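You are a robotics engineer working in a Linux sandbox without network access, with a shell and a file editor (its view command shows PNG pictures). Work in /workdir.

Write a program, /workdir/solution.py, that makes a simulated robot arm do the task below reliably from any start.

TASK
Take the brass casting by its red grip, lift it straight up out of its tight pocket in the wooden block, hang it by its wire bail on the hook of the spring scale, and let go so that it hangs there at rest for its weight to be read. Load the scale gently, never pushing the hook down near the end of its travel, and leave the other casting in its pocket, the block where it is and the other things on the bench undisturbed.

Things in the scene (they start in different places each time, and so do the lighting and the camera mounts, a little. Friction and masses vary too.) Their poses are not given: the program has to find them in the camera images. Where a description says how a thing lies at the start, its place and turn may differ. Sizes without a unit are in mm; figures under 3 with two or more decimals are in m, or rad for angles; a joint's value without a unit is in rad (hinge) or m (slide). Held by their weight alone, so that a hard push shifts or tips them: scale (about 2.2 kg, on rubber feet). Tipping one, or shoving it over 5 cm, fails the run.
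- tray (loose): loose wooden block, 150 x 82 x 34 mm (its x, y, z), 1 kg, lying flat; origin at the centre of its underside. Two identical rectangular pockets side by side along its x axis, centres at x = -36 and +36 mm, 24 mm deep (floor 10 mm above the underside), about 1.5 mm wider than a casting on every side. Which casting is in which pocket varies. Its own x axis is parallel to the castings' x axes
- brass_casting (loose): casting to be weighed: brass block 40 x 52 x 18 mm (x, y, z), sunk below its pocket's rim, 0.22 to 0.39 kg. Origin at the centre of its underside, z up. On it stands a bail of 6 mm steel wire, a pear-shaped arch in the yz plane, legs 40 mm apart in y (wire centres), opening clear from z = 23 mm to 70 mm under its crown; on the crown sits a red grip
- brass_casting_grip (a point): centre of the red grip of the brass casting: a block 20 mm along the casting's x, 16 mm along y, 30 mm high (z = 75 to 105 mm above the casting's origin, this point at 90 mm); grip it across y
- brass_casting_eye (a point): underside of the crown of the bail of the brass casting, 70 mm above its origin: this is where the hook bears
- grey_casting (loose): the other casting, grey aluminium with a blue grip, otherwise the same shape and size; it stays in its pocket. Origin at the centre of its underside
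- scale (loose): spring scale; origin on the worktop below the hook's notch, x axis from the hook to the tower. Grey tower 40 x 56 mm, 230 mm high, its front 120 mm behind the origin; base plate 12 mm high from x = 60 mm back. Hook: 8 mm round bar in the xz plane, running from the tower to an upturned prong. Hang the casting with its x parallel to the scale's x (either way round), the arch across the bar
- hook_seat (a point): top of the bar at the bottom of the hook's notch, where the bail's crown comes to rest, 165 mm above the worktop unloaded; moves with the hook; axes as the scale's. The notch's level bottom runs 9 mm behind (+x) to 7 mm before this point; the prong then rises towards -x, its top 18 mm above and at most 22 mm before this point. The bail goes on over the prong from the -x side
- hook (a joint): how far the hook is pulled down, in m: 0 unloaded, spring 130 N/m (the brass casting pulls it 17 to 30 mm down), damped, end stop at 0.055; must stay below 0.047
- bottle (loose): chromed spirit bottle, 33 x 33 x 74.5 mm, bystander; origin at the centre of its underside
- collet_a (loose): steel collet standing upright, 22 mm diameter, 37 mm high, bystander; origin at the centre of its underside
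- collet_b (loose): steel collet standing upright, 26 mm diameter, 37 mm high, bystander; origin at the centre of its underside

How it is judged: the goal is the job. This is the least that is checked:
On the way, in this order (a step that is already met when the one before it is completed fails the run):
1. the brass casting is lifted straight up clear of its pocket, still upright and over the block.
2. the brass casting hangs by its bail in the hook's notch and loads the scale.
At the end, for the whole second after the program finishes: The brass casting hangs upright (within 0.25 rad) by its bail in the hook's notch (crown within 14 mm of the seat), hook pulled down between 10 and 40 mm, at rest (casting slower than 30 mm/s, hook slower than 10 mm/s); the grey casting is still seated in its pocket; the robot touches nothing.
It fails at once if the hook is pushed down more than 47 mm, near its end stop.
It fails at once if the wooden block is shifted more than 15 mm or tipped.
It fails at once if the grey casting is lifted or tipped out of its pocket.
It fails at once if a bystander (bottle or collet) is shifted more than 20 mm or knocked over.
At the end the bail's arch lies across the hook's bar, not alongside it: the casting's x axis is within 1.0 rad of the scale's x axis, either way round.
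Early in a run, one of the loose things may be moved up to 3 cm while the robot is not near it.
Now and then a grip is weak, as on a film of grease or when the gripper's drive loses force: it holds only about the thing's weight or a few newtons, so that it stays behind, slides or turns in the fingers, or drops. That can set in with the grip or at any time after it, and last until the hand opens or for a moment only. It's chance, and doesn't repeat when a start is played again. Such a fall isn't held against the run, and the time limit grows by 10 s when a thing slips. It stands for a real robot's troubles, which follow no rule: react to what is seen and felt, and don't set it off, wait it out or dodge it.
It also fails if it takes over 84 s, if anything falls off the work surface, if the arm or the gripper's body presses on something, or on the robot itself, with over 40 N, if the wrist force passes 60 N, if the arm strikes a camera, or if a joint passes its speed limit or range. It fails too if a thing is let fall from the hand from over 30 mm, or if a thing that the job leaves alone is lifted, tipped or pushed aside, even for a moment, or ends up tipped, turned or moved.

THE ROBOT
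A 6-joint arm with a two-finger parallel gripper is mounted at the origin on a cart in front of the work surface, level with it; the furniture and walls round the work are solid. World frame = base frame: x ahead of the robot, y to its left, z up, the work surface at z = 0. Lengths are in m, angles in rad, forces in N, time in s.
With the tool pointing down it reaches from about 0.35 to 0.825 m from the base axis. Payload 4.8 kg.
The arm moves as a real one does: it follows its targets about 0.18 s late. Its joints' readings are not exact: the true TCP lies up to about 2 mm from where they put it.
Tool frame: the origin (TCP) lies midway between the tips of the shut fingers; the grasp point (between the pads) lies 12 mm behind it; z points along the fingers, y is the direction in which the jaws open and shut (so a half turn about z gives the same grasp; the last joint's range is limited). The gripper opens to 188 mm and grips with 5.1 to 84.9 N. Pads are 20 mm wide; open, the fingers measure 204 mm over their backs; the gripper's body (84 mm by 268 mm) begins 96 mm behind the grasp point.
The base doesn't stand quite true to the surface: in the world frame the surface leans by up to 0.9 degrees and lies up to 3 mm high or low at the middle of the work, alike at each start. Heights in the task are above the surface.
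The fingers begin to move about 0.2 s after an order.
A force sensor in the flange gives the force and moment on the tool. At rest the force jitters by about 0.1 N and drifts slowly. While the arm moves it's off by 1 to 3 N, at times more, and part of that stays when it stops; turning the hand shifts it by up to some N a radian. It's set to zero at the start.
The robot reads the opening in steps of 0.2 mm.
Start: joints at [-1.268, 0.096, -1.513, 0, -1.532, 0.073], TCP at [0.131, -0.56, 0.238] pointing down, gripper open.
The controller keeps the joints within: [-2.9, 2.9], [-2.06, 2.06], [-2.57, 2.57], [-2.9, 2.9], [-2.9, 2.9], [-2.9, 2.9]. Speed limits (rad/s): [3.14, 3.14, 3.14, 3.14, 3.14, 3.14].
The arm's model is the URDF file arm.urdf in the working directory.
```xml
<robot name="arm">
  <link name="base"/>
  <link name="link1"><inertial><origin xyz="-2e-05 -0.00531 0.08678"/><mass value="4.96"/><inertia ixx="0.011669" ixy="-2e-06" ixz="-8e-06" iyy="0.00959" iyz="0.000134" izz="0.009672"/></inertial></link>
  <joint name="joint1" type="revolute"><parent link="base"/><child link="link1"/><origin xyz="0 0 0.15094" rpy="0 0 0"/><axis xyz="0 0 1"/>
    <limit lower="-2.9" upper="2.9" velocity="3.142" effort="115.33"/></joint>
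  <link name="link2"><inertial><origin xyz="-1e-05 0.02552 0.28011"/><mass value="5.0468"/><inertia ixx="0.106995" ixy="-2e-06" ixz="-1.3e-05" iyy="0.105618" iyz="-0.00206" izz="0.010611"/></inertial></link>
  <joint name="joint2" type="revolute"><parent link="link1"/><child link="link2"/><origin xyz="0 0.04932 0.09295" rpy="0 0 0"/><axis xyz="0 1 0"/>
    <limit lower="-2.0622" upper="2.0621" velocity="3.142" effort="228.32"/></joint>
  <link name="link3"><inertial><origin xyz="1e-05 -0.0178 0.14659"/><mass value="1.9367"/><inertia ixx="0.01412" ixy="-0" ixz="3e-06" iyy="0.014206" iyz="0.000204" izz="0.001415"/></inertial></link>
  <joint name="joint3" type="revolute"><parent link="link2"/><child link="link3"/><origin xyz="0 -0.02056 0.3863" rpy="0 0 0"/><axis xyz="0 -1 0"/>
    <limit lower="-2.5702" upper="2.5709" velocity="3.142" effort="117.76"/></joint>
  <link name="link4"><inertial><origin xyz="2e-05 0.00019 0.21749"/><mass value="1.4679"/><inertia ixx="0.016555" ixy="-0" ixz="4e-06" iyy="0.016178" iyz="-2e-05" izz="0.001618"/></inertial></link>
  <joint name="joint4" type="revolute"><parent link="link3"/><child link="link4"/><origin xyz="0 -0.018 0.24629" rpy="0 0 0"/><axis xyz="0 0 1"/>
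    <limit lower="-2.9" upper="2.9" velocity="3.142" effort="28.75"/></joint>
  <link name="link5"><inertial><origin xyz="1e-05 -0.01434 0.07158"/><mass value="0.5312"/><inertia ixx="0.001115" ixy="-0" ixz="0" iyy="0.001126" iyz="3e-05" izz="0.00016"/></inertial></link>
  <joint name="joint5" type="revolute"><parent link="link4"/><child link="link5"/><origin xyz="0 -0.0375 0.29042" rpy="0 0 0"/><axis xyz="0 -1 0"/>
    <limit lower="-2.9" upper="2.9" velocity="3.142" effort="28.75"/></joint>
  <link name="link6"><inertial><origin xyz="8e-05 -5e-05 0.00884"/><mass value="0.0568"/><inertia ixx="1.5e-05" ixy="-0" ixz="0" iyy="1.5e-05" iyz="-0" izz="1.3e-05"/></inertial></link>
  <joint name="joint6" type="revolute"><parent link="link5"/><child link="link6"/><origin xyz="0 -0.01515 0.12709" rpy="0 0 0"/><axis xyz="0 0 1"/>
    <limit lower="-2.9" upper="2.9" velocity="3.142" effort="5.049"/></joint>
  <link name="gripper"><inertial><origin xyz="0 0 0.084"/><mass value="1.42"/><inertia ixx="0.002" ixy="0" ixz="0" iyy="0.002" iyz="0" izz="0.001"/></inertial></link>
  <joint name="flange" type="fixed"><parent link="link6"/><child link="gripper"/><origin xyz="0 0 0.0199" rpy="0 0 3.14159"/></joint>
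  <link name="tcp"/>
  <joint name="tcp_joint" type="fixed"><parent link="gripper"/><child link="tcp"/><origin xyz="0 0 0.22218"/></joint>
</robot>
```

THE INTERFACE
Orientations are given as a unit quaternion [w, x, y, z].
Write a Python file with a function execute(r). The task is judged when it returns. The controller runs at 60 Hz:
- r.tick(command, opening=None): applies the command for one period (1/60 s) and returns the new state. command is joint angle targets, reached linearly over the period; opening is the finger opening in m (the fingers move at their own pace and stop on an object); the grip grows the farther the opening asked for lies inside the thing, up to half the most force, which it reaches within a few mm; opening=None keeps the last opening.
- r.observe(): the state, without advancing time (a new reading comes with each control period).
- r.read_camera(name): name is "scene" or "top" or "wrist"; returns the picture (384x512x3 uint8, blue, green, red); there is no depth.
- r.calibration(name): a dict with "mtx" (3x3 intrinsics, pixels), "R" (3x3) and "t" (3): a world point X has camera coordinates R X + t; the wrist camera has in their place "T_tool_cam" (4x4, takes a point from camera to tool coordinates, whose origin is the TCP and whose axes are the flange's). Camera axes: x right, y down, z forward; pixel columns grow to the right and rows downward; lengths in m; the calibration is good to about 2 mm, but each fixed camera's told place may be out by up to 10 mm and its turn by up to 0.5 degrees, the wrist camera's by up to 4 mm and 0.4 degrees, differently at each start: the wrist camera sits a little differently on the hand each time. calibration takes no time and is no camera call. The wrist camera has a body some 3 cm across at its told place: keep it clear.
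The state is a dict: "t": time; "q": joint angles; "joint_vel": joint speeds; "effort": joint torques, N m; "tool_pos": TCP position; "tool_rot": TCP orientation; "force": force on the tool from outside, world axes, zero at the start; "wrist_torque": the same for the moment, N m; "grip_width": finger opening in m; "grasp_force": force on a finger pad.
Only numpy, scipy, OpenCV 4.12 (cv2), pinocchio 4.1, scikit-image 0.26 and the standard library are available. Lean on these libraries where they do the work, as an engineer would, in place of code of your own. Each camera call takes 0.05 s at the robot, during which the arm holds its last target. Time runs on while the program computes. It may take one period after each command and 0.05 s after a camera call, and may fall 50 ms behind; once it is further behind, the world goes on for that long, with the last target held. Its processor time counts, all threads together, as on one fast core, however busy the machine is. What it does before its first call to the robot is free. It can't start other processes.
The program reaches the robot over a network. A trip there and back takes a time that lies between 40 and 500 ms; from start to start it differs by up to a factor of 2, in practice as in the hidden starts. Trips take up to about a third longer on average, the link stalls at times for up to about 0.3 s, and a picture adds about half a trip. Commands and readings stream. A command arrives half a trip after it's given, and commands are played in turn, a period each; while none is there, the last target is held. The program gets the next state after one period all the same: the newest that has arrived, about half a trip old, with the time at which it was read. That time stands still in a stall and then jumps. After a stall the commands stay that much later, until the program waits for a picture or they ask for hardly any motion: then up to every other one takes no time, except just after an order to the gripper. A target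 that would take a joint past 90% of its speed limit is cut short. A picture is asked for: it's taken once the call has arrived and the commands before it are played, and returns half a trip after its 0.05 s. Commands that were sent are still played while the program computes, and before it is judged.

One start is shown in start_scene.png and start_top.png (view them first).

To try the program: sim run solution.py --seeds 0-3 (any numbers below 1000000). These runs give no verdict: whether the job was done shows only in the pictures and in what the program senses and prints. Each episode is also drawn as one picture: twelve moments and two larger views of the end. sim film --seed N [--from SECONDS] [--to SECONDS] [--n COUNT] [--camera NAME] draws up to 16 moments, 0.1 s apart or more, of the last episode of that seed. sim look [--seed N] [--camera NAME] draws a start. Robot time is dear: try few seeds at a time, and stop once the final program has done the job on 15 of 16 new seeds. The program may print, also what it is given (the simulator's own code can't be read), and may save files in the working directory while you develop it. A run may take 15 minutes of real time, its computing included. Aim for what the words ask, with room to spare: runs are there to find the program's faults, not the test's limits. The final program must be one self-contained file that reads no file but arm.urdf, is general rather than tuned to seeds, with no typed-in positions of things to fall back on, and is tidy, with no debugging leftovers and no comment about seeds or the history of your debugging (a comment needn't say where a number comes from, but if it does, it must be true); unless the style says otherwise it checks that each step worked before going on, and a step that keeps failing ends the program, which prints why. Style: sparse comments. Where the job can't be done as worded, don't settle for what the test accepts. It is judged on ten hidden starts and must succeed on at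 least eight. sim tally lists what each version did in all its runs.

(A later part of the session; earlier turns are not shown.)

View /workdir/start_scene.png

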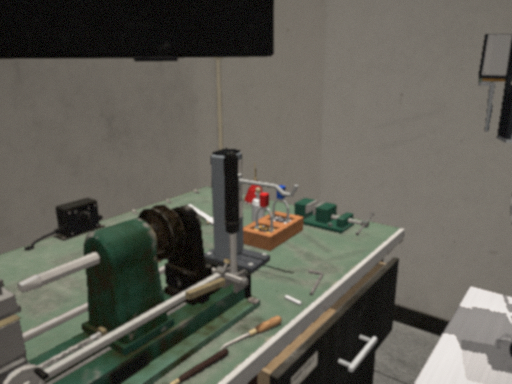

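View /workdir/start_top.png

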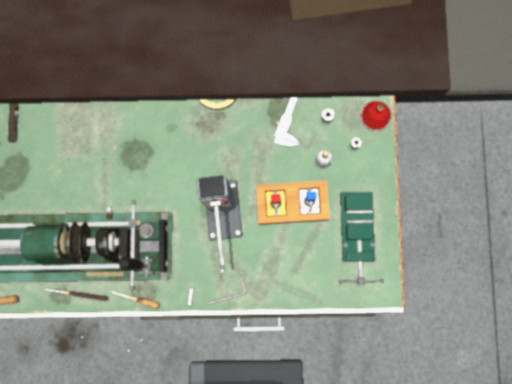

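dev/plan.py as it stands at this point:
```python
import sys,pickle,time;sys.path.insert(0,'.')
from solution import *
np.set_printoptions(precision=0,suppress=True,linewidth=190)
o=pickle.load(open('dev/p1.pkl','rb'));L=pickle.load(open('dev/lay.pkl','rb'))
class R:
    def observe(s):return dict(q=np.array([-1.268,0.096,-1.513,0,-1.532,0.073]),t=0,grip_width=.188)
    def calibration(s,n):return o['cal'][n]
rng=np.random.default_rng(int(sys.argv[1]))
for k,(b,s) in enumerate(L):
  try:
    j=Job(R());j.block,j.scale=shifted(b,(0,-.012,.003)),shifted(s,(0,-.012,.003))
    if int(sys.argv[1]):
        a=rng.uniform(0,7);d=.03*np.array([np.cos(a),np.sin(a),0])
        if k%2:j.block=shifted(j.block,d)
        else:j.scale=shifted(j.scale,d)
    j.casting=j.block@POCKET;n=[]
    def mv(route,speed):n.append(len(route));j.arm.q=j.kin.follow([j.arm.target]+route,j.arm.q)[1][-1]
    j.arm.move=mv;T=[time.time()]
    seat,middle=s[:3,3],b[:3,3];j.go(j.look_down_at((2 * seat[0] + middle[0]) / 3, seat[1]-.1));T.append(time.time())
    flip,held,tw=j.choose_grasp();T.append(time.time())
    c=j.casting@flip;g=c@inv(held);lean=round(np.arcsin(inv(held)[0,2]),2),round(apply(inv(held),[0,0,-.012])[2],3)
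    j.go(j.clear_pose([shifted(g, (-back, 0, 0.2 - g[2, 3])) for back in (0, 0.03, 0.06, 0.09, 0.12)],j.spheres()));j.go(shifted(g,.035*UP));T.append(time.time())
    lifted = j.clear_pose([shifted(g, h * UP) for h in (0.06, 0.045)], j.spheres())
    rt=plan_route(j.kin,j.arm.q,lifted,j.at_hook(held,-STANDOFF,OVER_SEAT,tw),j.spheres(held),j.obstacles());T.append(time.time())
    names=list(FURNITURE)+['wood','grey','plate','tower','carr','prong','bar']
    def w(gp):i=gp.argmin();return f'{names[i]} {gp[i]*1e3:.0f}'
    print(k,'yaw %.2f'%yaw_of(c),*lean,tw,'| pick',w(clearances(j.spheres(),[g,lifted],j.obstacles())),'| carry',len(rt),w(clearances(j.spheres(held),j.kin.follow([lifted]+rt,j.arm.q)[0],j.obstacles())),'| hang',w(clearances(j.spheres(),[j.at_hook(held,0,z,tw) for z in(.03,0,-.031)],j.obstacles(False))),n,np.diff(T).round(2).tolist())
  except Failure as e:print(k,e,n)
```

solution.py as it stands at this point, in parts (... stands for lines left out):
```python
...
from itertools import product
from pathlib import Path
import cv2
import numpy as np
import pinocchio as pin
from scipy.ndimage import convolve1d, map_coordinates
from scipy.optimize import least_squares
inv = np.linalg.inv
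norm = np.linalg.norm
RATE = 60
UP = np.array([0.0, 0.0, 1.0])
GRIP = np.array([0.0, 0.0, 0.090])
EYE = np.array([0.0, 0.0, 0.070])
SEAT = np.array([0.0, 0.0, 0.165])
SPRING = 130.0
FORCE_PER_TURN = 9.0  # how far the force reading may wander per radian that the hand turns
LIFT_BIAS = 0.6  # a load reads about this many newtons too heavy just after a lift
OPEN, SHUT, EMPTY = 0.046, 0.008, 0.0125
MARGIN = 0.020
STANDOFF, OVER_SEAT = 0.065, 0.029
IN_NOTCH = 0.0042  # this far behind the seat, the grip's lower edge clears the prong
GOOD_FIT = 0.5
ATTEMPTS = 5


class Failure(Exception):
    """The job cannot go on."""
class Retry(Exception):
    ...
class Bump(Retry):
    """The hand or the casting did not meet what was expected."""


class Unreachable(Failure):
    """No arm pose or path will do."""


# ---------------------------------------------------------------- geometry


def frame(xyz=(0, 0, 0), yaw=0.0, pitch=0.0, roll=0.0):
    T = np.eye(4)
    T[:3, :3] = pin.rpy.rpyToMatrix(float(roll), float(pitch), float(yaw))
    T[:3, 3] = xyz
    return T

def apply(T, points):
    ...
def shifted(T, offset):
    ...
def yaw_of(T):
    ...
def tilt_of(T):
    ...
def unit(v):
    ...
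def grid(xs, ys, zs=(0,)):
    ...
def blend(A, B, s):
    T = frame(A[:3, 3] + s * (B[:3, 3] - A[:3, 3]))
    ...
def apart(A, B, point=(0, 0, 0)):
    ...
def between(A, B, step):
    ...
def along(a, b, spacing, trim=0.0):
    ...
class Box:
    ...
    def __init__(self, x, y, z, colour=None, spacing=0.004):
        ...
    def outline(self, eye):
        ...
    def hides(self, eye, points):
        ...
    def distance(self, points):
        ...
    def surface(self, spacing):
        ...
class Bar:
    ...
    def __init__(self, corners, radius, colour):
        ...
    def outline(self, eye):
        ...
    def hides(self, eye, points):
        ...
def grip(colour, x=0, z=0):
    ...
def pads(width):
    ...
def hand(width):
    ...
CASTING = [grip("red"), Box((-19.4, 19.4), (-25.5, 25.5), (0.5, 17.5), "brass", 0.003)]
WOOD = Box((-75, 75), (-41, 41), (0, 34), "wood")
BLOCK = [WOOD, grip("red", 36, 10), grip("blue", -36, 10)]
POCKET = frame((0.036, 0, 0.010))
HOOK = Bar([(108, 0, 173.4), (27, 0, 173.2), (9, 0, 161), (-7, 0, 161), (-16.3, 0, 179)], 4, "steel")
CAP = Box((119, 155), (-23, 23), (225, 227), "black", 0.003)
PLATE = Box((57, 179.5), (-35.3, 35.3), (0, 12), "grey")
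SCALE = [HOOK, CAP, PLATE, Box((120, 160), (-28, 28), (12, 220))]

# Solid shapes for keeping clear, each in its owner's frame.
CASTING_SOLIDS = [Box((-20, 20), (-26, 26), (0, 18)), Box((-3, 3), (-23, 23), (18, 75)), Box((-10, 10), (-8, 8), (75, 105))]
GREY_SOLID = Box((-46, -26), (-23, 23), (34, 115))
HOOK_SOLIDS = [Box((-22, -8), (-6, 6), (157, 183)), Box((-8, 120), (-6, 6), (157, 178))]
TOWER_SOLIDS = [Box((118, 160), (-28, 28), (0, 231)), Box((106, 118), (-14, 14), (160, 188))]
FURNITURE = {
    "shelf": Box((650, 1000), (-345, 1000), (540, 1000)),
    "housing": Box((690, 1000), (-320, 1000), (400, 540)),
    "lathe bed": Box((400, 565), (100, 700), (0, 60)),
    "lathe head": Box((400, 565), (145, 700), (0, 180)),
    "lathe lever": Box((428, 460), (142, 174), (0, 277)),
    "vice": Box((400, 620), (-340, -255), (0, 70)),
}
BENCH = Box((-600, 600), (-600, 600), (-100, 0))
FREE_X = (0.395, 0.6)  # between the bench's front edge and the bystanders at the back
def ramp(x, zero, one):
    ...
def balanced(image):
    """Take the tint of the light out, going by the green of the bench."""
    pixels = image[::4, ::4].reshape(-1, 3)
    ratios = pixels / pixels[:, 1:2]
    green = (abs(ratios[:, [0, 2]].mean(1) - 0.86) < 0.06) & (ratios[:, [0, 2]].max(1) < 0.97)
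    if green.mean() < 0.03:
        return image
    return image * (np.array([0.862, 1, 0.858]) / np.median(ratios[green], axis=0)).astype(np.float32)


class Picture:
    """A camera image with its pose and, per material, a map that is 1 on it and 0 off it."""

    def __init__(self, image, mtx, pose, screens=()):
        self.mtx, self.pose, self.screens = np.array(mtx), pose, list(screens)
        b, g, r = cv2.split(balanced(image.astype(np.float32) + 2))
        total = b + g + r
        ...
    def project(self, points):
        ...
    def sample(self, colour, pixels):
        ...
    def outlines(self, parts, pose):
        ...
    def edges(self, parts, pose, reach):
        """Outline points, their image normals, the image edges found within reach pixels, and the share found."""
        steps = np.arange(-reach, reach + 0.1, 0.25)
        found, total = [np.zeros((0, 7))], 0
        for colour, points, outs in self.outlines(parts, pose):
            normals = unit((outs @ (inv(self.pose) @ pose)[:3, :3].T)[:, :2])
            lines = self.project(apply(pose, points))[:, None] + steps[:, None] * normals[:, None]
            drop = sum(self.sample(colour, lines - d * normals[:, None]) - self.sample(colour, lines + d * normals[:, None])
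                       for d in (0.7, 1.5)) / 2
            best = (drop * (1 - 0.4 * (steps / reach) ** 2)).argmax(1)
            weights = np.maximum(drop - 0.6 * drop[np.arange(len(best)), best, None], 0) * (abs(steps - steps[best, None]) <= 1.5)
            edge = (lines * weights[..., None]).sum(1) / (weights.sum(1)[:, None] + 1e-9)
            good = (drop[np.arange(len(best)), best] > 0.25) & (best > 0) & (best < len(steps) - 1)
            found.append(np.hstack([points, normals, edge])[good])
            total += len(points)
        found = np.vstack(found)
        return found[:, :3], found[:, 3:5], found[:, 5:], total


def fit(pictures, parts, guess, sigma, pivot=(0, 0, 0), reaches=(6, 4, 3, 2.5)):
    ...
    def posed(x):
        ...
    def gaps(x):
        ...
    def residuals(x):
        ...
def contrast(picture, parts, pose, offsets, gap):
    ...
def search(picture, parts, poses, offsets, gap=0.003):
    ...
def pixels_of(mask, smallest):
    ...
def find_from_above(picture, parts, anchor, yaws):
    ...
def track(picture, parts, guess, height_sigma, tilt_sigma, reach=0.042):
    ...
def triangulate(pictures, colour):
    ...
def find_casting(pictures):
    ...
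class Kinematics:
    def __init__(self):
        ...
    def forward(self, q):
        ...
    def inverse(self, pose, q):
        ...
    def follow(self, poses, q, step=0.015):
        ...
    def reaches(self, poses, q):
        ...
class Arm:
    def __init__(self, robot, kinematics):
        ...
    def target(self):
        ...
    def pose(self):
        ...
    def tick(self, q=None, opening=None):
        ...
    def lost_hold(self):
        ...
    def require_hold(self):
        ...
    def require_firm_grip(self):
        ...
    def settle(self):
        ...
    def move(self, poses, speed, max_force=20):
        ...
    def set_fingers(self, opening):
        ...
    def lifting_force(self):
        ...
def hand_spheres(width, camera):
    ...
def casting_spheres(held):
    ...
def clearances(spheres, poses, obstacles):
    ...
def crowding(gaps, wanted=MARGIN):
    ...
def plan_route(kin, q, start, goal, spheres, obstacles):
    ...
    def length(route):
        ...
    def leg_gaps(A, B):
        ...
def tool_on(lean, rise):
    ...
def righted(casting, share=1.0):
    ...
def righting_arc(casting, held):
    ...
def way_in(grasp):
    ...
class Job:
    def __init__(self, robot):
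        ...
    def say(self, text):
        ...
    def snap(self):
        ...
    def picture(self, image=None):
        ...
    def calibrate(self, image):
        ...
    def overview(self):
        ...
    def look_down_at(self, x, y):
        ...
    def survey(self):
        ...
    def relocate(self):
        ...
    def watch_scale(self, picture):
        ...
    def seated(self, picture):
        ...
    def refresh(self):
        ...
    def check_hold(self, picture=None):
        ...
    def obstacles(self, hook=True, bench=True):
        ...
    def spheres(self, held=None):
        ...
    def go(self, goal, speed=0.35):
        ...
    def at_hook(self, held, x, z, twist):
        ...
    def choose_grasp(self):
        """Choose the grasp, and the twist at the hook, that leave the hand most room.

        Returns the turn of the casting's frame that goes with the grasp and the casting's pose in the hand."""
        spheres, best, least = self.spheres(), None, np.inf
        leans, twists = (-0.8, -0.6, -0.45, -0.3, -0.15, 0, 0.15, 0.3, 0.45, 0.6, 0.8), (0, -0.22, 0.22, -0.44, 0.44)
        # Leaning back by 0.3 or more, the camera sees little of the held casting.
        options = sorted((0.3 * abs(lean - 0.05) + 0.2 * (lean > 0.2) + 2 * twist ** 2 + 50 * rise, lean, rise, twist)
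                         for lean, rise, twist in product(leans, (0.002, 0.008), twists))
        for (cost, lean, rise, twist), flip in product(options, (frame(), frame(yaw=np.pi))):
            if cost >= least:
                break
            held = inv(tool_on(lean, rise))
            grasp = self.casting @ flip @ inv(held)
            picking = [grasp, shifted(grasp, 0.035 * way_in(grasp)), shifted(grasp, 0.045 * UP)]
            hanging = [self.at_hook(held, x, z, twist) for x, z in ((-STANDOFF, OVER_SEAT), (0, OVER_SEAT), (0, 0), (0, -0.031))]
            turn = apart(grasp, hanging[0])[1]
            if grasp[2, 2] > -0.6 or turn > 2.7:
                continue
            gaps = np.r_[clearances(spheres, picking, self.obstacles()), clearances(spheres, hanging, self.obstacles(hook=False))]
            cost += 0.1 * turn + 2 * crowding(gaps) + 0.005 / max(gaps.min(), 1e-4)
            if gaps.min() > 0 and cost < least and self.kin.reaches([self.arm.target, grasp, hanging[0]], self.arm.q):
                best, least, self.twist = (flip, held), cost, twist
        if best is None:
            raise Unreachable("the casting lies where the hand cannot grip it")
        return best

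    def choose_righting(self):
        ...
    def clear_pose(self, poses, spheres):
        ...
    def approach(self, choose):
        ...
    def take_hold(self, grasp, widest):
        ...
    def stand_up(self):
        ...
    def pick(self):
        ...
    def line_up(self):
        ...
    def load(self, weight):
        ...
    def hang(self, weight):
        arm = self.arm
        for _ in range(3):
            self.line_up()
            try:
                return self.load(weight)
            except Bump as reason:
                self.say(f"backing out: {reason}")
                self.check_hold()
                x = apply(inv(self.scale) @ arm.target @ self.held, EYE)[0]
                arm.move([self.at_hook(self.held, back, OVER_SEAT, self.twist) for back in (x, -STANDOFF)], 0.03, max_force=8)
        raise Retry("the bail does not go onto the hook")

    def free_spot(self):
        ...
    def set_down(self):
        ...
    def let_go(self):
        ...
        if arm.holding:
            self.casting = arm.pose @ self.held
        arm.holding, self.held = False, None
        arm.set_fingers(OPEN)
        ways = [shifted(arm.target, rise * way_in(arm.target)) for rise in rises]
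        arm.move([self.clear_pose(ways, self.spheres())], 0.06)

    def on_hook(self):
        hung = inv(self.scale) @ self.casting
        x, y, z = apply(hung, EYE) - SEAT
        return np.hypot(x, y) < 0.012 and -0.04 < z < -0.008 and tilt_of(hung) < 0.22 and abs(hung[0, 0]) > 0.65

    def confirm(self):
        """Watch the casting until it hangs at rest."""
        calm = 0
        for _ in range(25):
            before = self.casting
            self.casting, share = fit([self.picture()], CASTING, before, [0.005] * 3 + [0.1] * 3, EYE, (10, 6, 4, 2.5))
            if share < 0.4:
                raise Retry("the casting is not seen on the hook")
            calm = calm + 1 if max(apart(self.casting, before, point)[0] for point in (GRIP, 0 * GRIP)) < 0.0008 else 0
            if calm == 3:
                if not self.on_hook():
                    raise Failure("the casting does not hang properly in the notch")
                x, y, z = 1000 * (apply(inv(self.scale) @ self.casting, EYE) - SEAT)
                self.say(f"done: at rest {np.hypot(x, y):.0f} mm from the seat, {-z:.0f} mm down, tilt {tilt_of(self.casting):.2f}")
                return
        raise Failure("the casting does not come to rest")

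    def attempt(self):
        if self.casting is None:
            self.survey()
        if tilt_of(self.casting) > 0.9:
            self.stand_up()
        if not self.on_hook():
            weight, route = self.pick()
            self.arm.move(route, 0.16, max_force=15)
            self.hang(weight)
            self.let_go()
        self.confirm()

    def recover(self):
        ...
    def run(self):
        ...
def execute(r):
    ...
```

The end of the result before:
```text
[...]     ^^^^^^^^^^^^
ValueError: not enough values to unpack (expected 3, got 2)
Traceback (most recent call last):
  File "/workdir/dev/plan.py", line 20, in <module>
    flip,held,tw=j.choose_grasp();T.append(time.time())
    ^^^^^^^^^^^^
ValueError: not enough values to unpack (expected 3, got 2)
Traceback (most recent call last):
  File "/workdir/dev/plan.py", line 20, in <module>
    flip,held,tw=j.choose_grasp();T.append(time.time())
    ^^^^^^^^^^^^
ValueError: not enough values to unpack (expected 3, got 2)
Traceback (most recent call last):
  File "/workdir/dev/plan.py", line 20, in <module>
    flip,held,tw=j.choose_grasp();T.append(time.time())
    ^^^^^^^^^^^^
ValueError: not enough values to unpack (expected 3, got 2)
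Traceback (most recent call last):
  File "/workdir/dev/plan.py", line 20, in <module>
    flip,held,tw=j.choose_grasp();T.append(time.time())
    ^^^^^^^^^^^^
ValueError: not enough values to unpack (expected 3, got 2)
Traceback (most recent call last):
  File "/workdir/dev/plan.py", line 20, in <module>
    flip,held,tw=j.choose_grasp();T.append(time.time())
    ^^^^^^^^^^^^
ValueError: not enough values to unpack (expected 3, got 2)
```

```bash
cd /workdir; python3 - <<'E'
v=open('solution.py').read()
def rep(a,b):
    global v
    assert v.count(a)==1,a
    v=v.replace(a,b)
rep('"""Outline points, their image normals, the image edges found within reach pixels, and the share found."""','"""Outline points with an image edge within reach pixels, their normals, those edges, and the number tried."""')
rep("a map that is 1 on it and 0 off it","a map that is high on it and low off it")
rep('''            weights = np.maximum(drop - 0.6 * drop[np.arange(len(best)), best, None], 0) * (abs(steps - steps[best, None]) <= 1.5)
''','''            peak = drop[np.arange(len(best)), best]
            weights = np.maximum(drop - 0.6 * peak[:, None], 0) * (abs(steps - steps[best, None]) <= 1.5)
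''')
rep("(drop[np.arange(len(best)), best] > 0.25)","(peak > 0.25)")
rep("    def on_hook(self):","    def in_notch(self):");rep("-0.04 < z < -0.008","-0.04 < z < -0.005");rep("                if not self.on_hook():","                if not self.in_notch():")
rep('''        if tilt_of(self.casting) > 0.9:
            self.stand_up()
        if not self.on_hook():
''','''        hanging = apply(self.casting, EYE)[2] > 0.12
        if not hanging:
            if tilt_of(self.casting) > 0.9:
                self.stand_up()
''')
rep('''            hanging = [self.at_hook(held, x, z, twist) for x, z in ((-STANDOFF, OVER_SEAT), (0, OVER_SEAT), (0, 0), (0, -0.031))]
''','''            hanging = [self.at_hook(held, x, z, twist)
                       for x, z in ((-STANDOFF, OVER_SEAT), (0, OVER_SEAT), (0, 0), (0, -0.031))]
''')
rep("np.r_[clearances(spheres, picking, self.obstacles()), clearances(","np.r_[clearances(spheres, picking, self.obstacles()),\n                         clearances(")
rep('''                self.say(f"done: at rest {np.hypot(x, y):.0f} mm from the seat, {-z:.0f} mm down, tilt {tilt_of(self.casting):.2f}")''','''                self.say(f"done: at rest {np.hypot(x, y):.0f} mm from the seat, {-z:.0f} mm down, "
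                         f"tilt {tilt_of(self.casting):.2f} rad")''')
rep('''                arm.move([self.at_hook(self.held, back, OVER_SEAT, self.twist) for back in (x, -STANDOFF)], 0.03, max_force=8)''','''                way_out = [self.at_hook(self.held, back, OVER_SEAT, self.twist) for back in (x, -STANDOFF)]
                arm.move(way_out, 0.03, max_force=8)''')
rep("# ---------------------------------------------------------------- geometry\n\n\n","# ---------------------------------------------------------------- geometry\n\n")
rep("FURNITURE = {","FURNITURE = {  # fixed to the bench or the wall; used only to stay away from")
rep("OPEN, SHUT, EMPTY = 0.046, 0.008, 0.0125\n","OPEN, SHUT, EMPTY = 0.046, 0.008, 0.0125  # finger openings; below EMPTY nothing is held\n")
rep("STANDOFF, OVER_SEAT = 0.065, 0.029\n","STANDOFF, OVER_SEAT = 0.065, 0.029  # where the crown waits, before and above the seat\n")
open('solution.py','w').write(v)
E
sed -i 's/flip,held,tw=j.choose_grasp()/flip,held=j.choose_grasp();tw=j.twist/; s/grip_width=.188/grip_width=.046/' dev/plan.py
for k in 2 3 4 5 6 7; do (OMP_NUM_THREADS=1 python3 dev/plan.py $k | grep -E "cannot|no clear| -?[0-7] [|\[]h?" | grep -E "cannot|no clear|[a-z] -?[0-7] [|\[]") ; done; sed -n 345,745p solution.py
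```

```text
1 yaw -0.28 0.3 0.098 0.44 | pick carr 5 | carry 2 bar 22 | hang lathe lever 22 [1, 1, 1] [0.03, 0.21, 0.04, 0.03]
    return centres[1:][stats[1:, cv2.CC_STAT_AREA] >= smallest]


def find_from_above(picture, parts, anchor, yaws):
    """Search the free part of the bench for a model, turning it about a part that is easy to spot."""
    spots = grid(np.arange(0.35, 0.80, 0.004), np.arange(-0.30, 0.18, 0.004), [anchor.centre[2]])
    middle = spots.mean(0)
    scores = contrast(picture, [anchor], frame(middle - anchor.centre), spots - middle, 0.5 * anchor.half[0])
    likely = spots[np.argsort(-scores)[:250]]
    return search(picture, parts, [frame(middle, yaw) @ frame(-anchor.centre) for yaw in yaws], likely - middle, gap=0.004)


def track(picture, parts, guess, height_sigma, tilt_sigma, reach=0.042):
    """Fit a thing that stands on the bench and may have been moved by a few centimetres."""
    sigma = [0.02, 0.02, height_sigma, tilt_sigma, tilt_sigma, 0.1]
    steps = np.arange(-reach, reach + 0.001, 0.003)
    start = search(picture, parts, [guess @ frame(yaw=a) for a in np.arange(-0.24, 0.25, 0.04)], grid(steps, steps))
    near, far = fit([picture], parts, guess, sigma, reaches=(4, 3, 2.5)), fit([picture], parts, start, sigma)
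    return far if far[1] > near[1] + 0.03 else near


def triangulate(pictures, colour):
    """Points where blobs of a colour in two pictures agree."""
    cameras = [p.mtx @ inv(p.pose)[:3] for p in pictures]
    for pair in product(*[pixels_of(p.maps[colour] > 0.6, 25) for p in pictures]):
        point = cv2.triangulatePoints(*cameras, *pair)[:, 0]
        point = point[:3] / point[3]
        if -0.02 < point[2] < 0.22 and all(norm(p.project(point) - u) < 9 for p, u in zip(pictures, pair)):
            yield point


def find_casting(pictures):
    """The brass casting in any attitude, from two pictures. Returns its pose and the quality of the fit."""
    best = (None, 0.0)
    for red, brass in product(triangulate(pictures, "red"), list(triangulate(pictures, "brass"))):
        if not 0.055 < norm(red - brass) < 0.105:
            continue
        z = unit(red - brass)
        axis = frame(red, np.arctan2(z[1], z[0]), np.arccos(z[2]))
        for spin in np.arange(0, np.pi, np.pi / 6):
            found = fit(pictures, CASTING, axis @ frame(-GRIP, spin), [0.005] * 3 + [0.1, 0.1, 0.3], GRIP, (10, 6, 4, 2.5))
            best = max(best, found, key=lambda f: f[1])
    return best


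# ---------------------------------------------------------------- arm

class Kinematics:
    def __init__(self):
        urdf = Path("arm.urdf")
        self.model = pin.buildModelFromUrdf(str(urdf if urdf.exists() else Path(__file__).with_name("arm.urdf")))
        self.data, self.tcp = self.model.createData(), self.model.getFrameId("tcp")

    def forward(self, q):
        pin.framesForwardKinematics(self.model, self.data, np.asarray(q))
        return self.data.oMf[self.tcp].homogeneous.copy()

    def inverse(self, pose, q):
        for _ in range(60):
            error = pin.log6(pin.SE3(inv(self.forward(q)) @ pose)).vector
            if norm(error) < 1e-5:
                if (abs(q) < self.model.upperPositionLimit - 0.05).all():
                    return q
                break
            J = pin.computeFrameJacobian(self.model, self.data, q, self.tcp, pin.LOCAL)
            step = np.linalg.solve(J.T @ J + 1e-6 * np.eye(6), J.T @ error)
            q = q + step * min(1, 0.3 / abs(step).max())
        raise Unreachable(f"the arm cannot reach {pose[:3, 3].round(3)}")

    def follow(self, poses, q, step=0.015):
        """Tool poses and joint angles at short steps along straight lines through the poses."""
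        knots, joints = [poses[0]], [self.inverse(poses[0], q)]
        for A, B in zip(poses, poses[1:]):
            for pose in between(A, B, step):
                knots.append(pose)
                joints.append(self.inverse(pose, joints[-1]))
        return knots, np.array(joints)

    def reaches(self, poses, q):
        try:
            self.follow(poses, q, step=0.05)
        except Unreachable:
            return False
        return True


class Arm:
    def __init__(self, robot, kinematics):
        self.robot, self.kin = robot, kinematics
        self.state = robot.observe()
        self.q = np.array(self.state["q"])
        self.holding = False

    @property
    def target(self):
        return self.kin.forward(self.q)

    @property
    def pose(self):
        return self.kin.forward(self.state["q"])

    def tick(self, q=None, opening=None):
        if q is not None:
            self.q = q
        self.state = self.robot.tick(self.q, opening)

    def lost_hold(self):
        return self.holding and self.state["grip_width"] < EMPTY

    def require_hold(self):
        if self.lost_hold():
            raise Retry("the casting slipped out of the fingers")

    def require_firm_grip(self):
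        if self.state["grasp_force"] < 25:
            raise Retry("the grip is weak")

    def settle(self):
        """Wait until the arm stands at its target, or stands near it against a load."""
        still_since = self.state["t"]
        for _ in range(3 * RATE):
            self.tick()
            error = abs(self.state["q"] - self.q).max()
            if abs(np.array(self.state["joint_vel"])).max() > 0.006 or error > 0.012:
                still_since = self.state["t"]
            elif error < 0.002 or self.state["t"] > still_since + 0.4:
                return

    def move(self, poses, speed, max_force=20):
        """Run smoothly through the poses. Brakes and raises Retry on a lost hold or a bump."""
        knots, joints = self.kin.follow([self.target] + list(poses), self.q)
        lengths = np.array([apart(A, B)[0] for A, B in zip(knots, knots[1:])])
        spans = np.maximum(lengths / speed, abs(np.diff(joints, axis=0)).max(1) / (1.1 if self.holding else 1.6))
        times = np.r_[0, np.cumsum(spans + 1e-6)]
        window = np.hanning(19 + int(60 * speed) // 2 * 2)
        clock = np.arange(-(len(window) // 2), times[-1] * RATE + len(window) // 2 + 1) / RATE
        path = np.column_stack([np.interp(clock, times, column) for column in joints.T])
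        rest = np.array(self.state["force"])
        limit = max_force + FORCE_PER_TURN * apart(knots[0], knots[-1])[1]
        for q in convolve1d(path, window / window.sum(), axis=0, mode="nearest"):
            velocity = q - self.q
            self.tick(q)
            if norm(self.state["force"] - rest) > limit:
                # The targets have run ahead of the arm: take them back to where it touched.
                for back in np.linspace(self.q, self.state["q"], 8):
                    self.tick(back)
                self.settle()
                self.require_hold()
                raise Bump("the hand met something")
            if self.lost_hold():
                for share in np.linspace(1, 0, 12):
                    self.tick(self.q + share * velocity)
                break
        self.settle()
        self.require_hold()

    def set_fingers(self, opening):
        """Returns when the fingers have arrived or stopped on something."""
        first, widths = self.state["grip_width"], []
        for _ in range(4 * RATE):
            self.tick(opening=opening)
            widths.append((self.state["t"], self.state["grip_width"]))
            now, width = widths[-1]
            earlier = [w for t, w in widths if t < now - 0.15]
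            stopped = earlier and abs(earlier[-1] - width) < 0.0005 and abs(width - first) > 0.005
            if abs(width - opening) < 0.002 or stopped:
                return width
        raise Failure("the fingers do not move")

    def lifting_force(self):
        readings = []
        for _ in range(RATE // 4):
            self.tick()
            readings.append(self.state["force"][2])
        return np.mean(readings)


# ---------------------------------------------------------------- planning

def hand_spheres(width, camera):
    """The hand, its camera and the wrist as spheres (x, y, z, radius) in the tool frame."""
    skin = np.vstack([box.surface(0.022) for box in hand(width)])
    wrist = [(0, 0, -z, radius) for z, radius in ((0.23, 0.035), (0.27, 0.04), (0.31, 0.04), (0.345, 0.045), (0.375, 0.05))]
    return np.vstack([np.c_[skin, np.zeros(len(skin))], wrist, [(*camera, 0.02)]])


def casting_spheres(held):
    skin = apply(held, np.vstack([box.surface(0.012) for box in CASTING_SOLIDS]))
    return np.c_[skin, np.zeros(len(skin))]


def clearances(spheres, poses, obstacles):
    """Least distance to each obstacle over the tool poses."""
    centres = np.vstack([apply(T, spheres[:, :3]) for T in poses])
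    radii = np.tile(spheres[:, 3], len(poses))
    return np.array([(box.distance(apply(inv(where), centres)) - radii).min() for box, where in obstacles])


def crowding(gaps, wanted=MARGIN):
    return (np.maximum(wanted - gaps, 0) ** 2).sum() / MARGIN ** 2


def plan_route(kin, q, start, goal, spheres, obstacles):
    """A short, clear way from start to goal: up, over at most one via point, and down."""
    wanted = np.minimum(MARGIN, clearances(spheres, [start, goal], obstacles) - 0.002)
    top, legs = max(start[2, 3], goal[2, 3]), {}

    def length(route):
        return sum(max(d, 0.1 * a) + 0.01 for d, a in map(apart, [start] + route, route))

    def leg_gaps(A, B):
        key = A.tobytes() + B.tobytes()
        if key not in legs:
            legs[key] = clearances(spheres, between(A, B, 0.018), obstacles)
        return legs[key]

    rises = {round(h, 3) for h in (0, 0.02, top - start[2, 3])}
    drops = {round(h, 3) for h in (0, 0.03, 0.06, top - goal[2, 3])}
    vias = [[]]
    for turn, offset in product((0, 0.5, 1), grid((0, -0.06, -0.12), (0, -0.06), (0, 0.05))):
        via = blend(start, goal, turn)
        via[:3, 3] = np.r_[(start[:2, 3] + goal[:2, 3]) / 2, top] + offset
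        vias.append([via])
    routes = [[shifted(start, rise * UP)] * bool(rise) + via + [shifted(goal, drop * UP)] * bool(drop) + [goal]
              for rise, via, drop in product(rises, vias, drops)]
    best, least = None, np.inf
    for cost, route in sorted(((length(route), route) for route in routes), key=lambda pair: pair[0]):
        if cost >= least:
            break
        gaps = np.min([leg_gaps(A, B) for A, B in zip([start] + route, route)], axis=0)
        cost += crowding(gaps, wanted)
        if cost < least and (gaps >= np.minimum(wanted, 0.002)).all() and kin.reaches([start] + route, q):
            best, least = route, cost
    if best is None:
        raise Unreachable("there is no clear way for the hand")
    return best


def tool_on(lean, rise):
    """Tool pose on the casting: across y, a little above the grip's centre, leaning towards the casting's -x."""
    return frame(GRIP + rise * UP, pitch=-lean, roll=np.pi) @ frame(0.012 * UP)


def righted(casting, share=1.0):
    """A toppled casting's pose when rolled back over the lower edge of its base by a share of its tilt."""
    side = -np.sign(casting[2, 0])
    edge = frame((0.023 * side, 0, 0))
    return casting @ edge @ frame(pitch=-side * share * tilt_of(casting)) @ inv(edge)


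def righting_arc(casting, held):
    """Tool poses that roll a toppled casting half way up, from where it tips back onto its base."""
    return [shifted(righted(casting, share) @ inv(held), 0.004 * UP) for share in np.linspace(0, 0.5, 6)]


def way_in(grasp):
    """The direction along the pads that is nearest to straight up."""
    return unit(UP - grasp[:3, 1] * grasp[2, 1])


# ---------------------------------------------------------------- the job

class Job:
    def __init__(self, robot):
        self.kin = Kinematics()
        self.robot, self.arm = robot, Arm(robot, self.kin)
        wrist = robot.calibration("wrist")
        self.mtx, self.mount = wrist["mtx"], np.array(wrist["T_tool_cam"])
        self.block = self.scale = self.casting = self.held = None
        self.home, self.in_pocket, self.twist = self.arm.target, True, 0.0

    def say(self, text):
        print(f"{self.arm.state['t']:5.1f} s  {text}")

    # ---- seeing

    def snap(self):
        image = self.robot.read_camera("wrist")
        self.arm.tick()
        return image

    def picture(self, image=None):
        image = self.snap() if image is None else image
        tool = self.arm.pose
        # A held grip shows right up to the pads, so these must not count as hiding its sides.
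        width = self.arm.state["grip_width"] + 0.005 * self.arm.holding
        return Picture(image, self.mtx, tool @ self.mount, [(hand(width), tool)])

    def calibrate(self, image):
        """Correct the wrist camera's mount by where it sees the finger pads."""
        picture, parts = Picture(image, self.mtx, self.mount), pads(self.arm.state["grip_width"])
        steps = np.arange(-0.007, 0.0071, 0.001)
        guess = search(picture, parts, [np.eye(4)], grid(steps, steps, steps[1::3]), gap=0.0015)
        error, share = fit([picture], parts, guess, [0.003] * 3 + [0.004] * 3, self.mount[:3, 3])
        if share < GOOD_FIT:
            raise Retry("the finger pads are not seen clearly")
        self.mount = inv(error) @ self.mount

    def overview(self):
        camera = self.robot.calibration("top")
        pose = np.eye(4)
        pose[:3] = np.c_[camera["R"], camera["t"]]
        picture = Picture(self.robot.read_camera("top"), camera["mtx"], inv(pose))
        self.block = find_from_above(picture, BLOCK, BLOCK[1], np.arange(-np.pi, np.pi, 0.08))
        self.scale = find_from_above(picture, [HOOK, CAP, PLATE], CAP, np.arange(-1.2, 1.2, 0.03))

    def look_down_at(self, x, y):
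        return frame((np.clip(x, 0.38, 0.60), np.clip(y, -0.3, 0.04), 0.26), pitch=-0.3, roll=np.pi)

    def survey(self):
        """Find the block and the scale from above, then measure them with the wrist camera."""
        self.overview()
        seat, middle = self.scale[:3, 3], self.block[:3, 3]
        self.go(self.look_down_at((seat[0] + middle[0]) / 2 - 0.01, seat[1] + 0.1 * np.sign(middle[1] - seat[1])))
        image = self.snap()
        self.calibrate(image)
        picture = self.picture(image)
        block, block_share = track(picture, BLOCK, self.block, 0.005, 0.008, reach=0.06)
        scale, scale_share = track(picture, SCALE, shifted(self.scale, block[2, 3] * UP), 0.003, 0.008, reach=0.06)
        if min(block_share, scale_share) < GOOD_FIT:
            raise Retry("the block or the scale is not seen clearly")
        self.block, self.scale, self.casting = block, scale, block @ POCKET

    def relocate(self):
        """Find the casting after it has left the hand: in its pocket, on the hook or loose."""
        x, y, _ = apply(self.casting, GRIP)
        pictures = []
        for back, side in ((0.04, 0.04), (0.04, -0.06), (0.11, -0.01)):
            self.go(self.look_down_at(x - back, min(y, 0) + side))
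            self.arm.set_fingers(0.14)
            picture = self.picture()
            block, share = track(picture, [WOOD, BLOCK[2]], self.block, 0.001, 0.002)
            if share > 0.65:
                self.block = block
            self.watch_scale(picture)
            self.in_pocket = self.seated(picture)[1] > 0.75
            if self.in_pocket:
                self.casting = self.block @ POCKET
                return
            for earlier in pictures:
                casting, share = find_casting([earlier, picture])
                if share > 0.45:
                    self.casting = casting
                    return
            pictures.append(picture)
        raise Failure("the casting is nowhere to be seen")

    def watch_scale(self, picture):
        """Follow the scale if enough of it is in view to show that it was moved. Returns by how much."""
        scale, share = track(picture, SCALE, self.scale, 0.0005, 0.001)
        moved = apart(scale, self.scale)[0]
        if share < 0.65 or moved < 0.008 or sum(len(points) for _, points, _ in picture.outlines(SCALE, scale)) < 60:
            return 0.0
        self.scale = scale
        return moved

    def seated(self, picture):
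        """Fit the red grip within the play that the pocket allows."""
        return fit([picture], CASTING[:1], self.block @ POCKET, [0.001, 0.001, 1e-4, 1e-4, 1e-4, 0.005], GRIP, (3, 2.5))

    def refresh(self):
        """Look again at the casting and the scale. Returns whether the casting was seen and how far things moved."""
        picture, casting = self.picture(), self.casting
        moved = self.watch_scale(picture)
        if self.in_pocket:
            block, share = track(picture, BLOCK, self.block, 0.002, 0.005)
            if share > GOOD_FIT:
                self.block = block
                casting, share = self.seated(picture)
        else:
            casting, share = fit([picture], CASTING, casting, [0.003] * 3 + [0.02, 0.02, 0.05], GRIP)
        if share > GOOD_FIT:
            moved, self.casting = max(moved, apart(casting, self.casting, GRIP)[0]), casting
        return share > GOOD_FIT, moved

    def check_hold(self, picture=None):
        """Measure how the casting sits in the fingers. Returns how far its crown or base has shifted."""
        picture = picture or self.picture()
        self.arm.require_hold()
        expected = self.arm.pose @ self.held
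        sigma = [0.0015, 0.0007, 0.015, 0.01, 0.1, 0.01]
        casting, share = fit([picture], CASTING, expected, sigma, GRIP)
        if share < 0.8:
            turned = [expected @ frame(GRIP, pitch=a) @ frame(-GRIP) for a in np.arange(-1.6, 1.61, 0.05)]
            offsets = grid(np.arange(-0.01, 0.011, 0.002), [0], np.arange(-0.028, 0.005, 0.002)) @ expected[:3, :3].T
            again = fit([picture], CASTING, search(picture, CASTING, turned, offsets, gap=0.002), sigma, GRIP)
            if again[1] > share + 0.05:
                casting, share = again
        if share < 0.4:
            raise Retry("the casting is not seen in the fingers")
        self.held = inv(self.arm.pose) @ casting
        return max(apart(casting, expected, point)[0] for point in (EYE, 0 * EYE))

    # ---- planning

    def obstacles(self, hook=True, bench=True):
        owners = [(FURNITURE.values(), np.eye(4)), ([WOOD, GREY_SOLID] + [BENCH] * bench, self.block),
                  ([PLATE] + TOWER_SOLIDS + HOOK_SOLIDS * hook, self.scale)]
        return [(box, where) for boxes, where in owners for box in boxes]

    def spheres(self, held=None):
Traceback (most recent call last):
  File "/workdir/dev/plan.py", line 27, in <module>
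    print(k,'yaw %.2f'%yaw_of(c),*lean,tw,'| pick',w(clearances(j.spheres(),[g,lifted],j.obstacles())),'| carry',len(rt),w(clearances(j.spheres(held),j.kin.follow([lifted]+rt,j.arm.q)[0],j.obstacles())),'| hang',w(clearances(j.spheres(),[j.at_hook(held,0,z,tw) for z in(.03,0,-.031)],j.obstacles(False))),n,np.diff(T).round(2).tolist())
                                                   ~^^^^^^^^^^^^^^^^^^^^^^^^^^^^^^^^^^^^^^^^^^^^^^^^^^
  File "/workdir/dev/plan.py", line 26, in w
    def w(gp):i=gp.argmin();return f'{names[i]} {gp[i]*1e3:.0f}'
                                      ~~~~~^^^
IndexError: list index out of range
Traceback (most recent call last):
  File "/workdir/dev/plan.py", line 27, in <module>
    print(k,'yaw %.2f'%yaw_of(c),*lean,tw,'| pick',w(clearances(j.spheres(),[g,lifted],j.obstacles())),'| carry',len(rt),w(clearances(j.spheres(held),j.kin.follow([lifted]+rt,j.arm.q)[0],j.obstacles())),'| hang',w(clearances(j.spheres(),[j.at_hook(held,0,z,tw) for z in(.03,0,-.031)],j.obstacles(False))),n,np.diff(T).round(2).tolist())
                                                   ~^^^^^^^^^^^^^^^^^^^^^^^^^^^^^^^^^^^^^^^^^^^^^^^^^^
  File "/workdir/dev/plan.py", line 26, in w
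    def w(gp):i=gp.argmin();return f'{names[i]} {gp[i]*1e3:.0f}'
                                      ~~~~~^^^
IndexError: list index out of range
Traceback (most recent call last):
  File "/workdir/dev/plan.py", line 27, in <module>
    print(k,'yaw %.2f'%yaw_of(c),*lean,tw,'| pick',w(clearances(j.spheres(),[g,lifted],j.obstacles())),'| carry',len(rt),w(clearances(j.spheres(held),j.kin.follow([lifted]+rt,j.arm.q)[0],j.obstacles())),'| hang',w(clearances(j.spheres(),[j.at_hook(held,0,z,tw) for z in(.03,0,-.031)],j.obstacles(False))),n,np.diff(T).round(2).tolist())
                                                   ~^^^^^^^^^^^^^^^^^^^^^^^^^^^^^^^^^^^^^^^^^^^^^^^^^^
  File "/workdir/dev/plan.py", line 26, in w
    def w(gp):i=gp.argmin();return f'{names[i]} {gp[i]*1e3:.0f}'
                                      ~~~~~^^^
IndexError: list index out of range
Traceback (most recent call last):
  File "/workdir/dev/plan.py", line 27, in <module>
    print(k,'yaw %.2f'%yaw_of(c),*lean,tw,'| pick',w(clearances(j.spheres(),[g,lifted],j.obstacles())),'| carry',len(rt),w(clearances(j.spheres(held),j.kin.follow([lifted]+rt,j.arm.q)[0],j.obstacles())),'| hang',w(clearances(j.spheres(),[j.at_hook(held,0,z,tw) for z in(.03,0,-.031)],j.obstacles(False))),n,np.diff(T).round(2).tolist())
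                                                   ~^^^^^^^^^^^^^^^^^^^^^^^^^^^^^^^^^^^^^^^^^^^^^^^^^^
  File "/workdir/dev/plan.py", line 26, in w
    def w(gp):i=gp.argmin();return f'{names[i]} {gp[i]*1e3:.0f}'
                                      ~~~~~^^^
IndexError: list index out of range
Traceback (most recent call last):
  File "/workdir/dev/plan.py", line 27, in <module>
    print(k,'yaw %.2f'%yaw_of(c),*lean,tw,'| pick',w(clearances(j.spheres(),[g,lifted],j.obstacles())),'| carry',len(rt),w(clearances(j.spheres(held),j.kin.follow([lifted]+rt,j.arm.q)[0],j.obstacles())),'| hang',w(clearances(j.spheres(),[j.at_hook(held,0,z,tw) for z in(.03,0,-.031)],j.obstacles(False))),n,np.diff(T).round(2).tolist())
                                                   ~^^^^^^^^^^^^^^^^^^^^^^^^^^^^^^^^^^^^^^^^^^^^^^^^^^
  File "/workdir/dev/plan.py", line 26, in w
    def w(gp):i=gp.argmin();return f'{names[i]} {gp[i]*1e3:.0f}'
                                      ~~~~~^^^
IndexError: list index out of range
Traceback (most recent call last):
  File "/workdir/dev/plan.py", line 27, in <module>
    print(k,'yaw %.2f'%yaw_of(c),*lean,tw,'| pick',w(clearances(j.spheres(),[g,lifted],j.obstacles())),'| carry',len(rt),w(clearances(j.spheres(held),j.kin.follow([lifted]+rt,j.arm.q)[0],j.obstacles())),'| hang',w(clearances(j.spheres(),[j.at_hook(held,0,z,tw) for z in(.03,0,-.031)],j.obstacles(False))),n,np.diff(T).round(2).tolist())
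                                                   ~^^^^^^^^^^^^^^^^^^^^^^^^^^^^^^^^^^^^^^^^^^^^^^^^^^
  File "/workdir/dev/plan.py", line 26, in w
    def w(gp):i=gp.argmin();return f'{names[i]} {gp[i]*1e3:.0f}'
                                      ~~~~~^^^
IndexError: list index out of range
```

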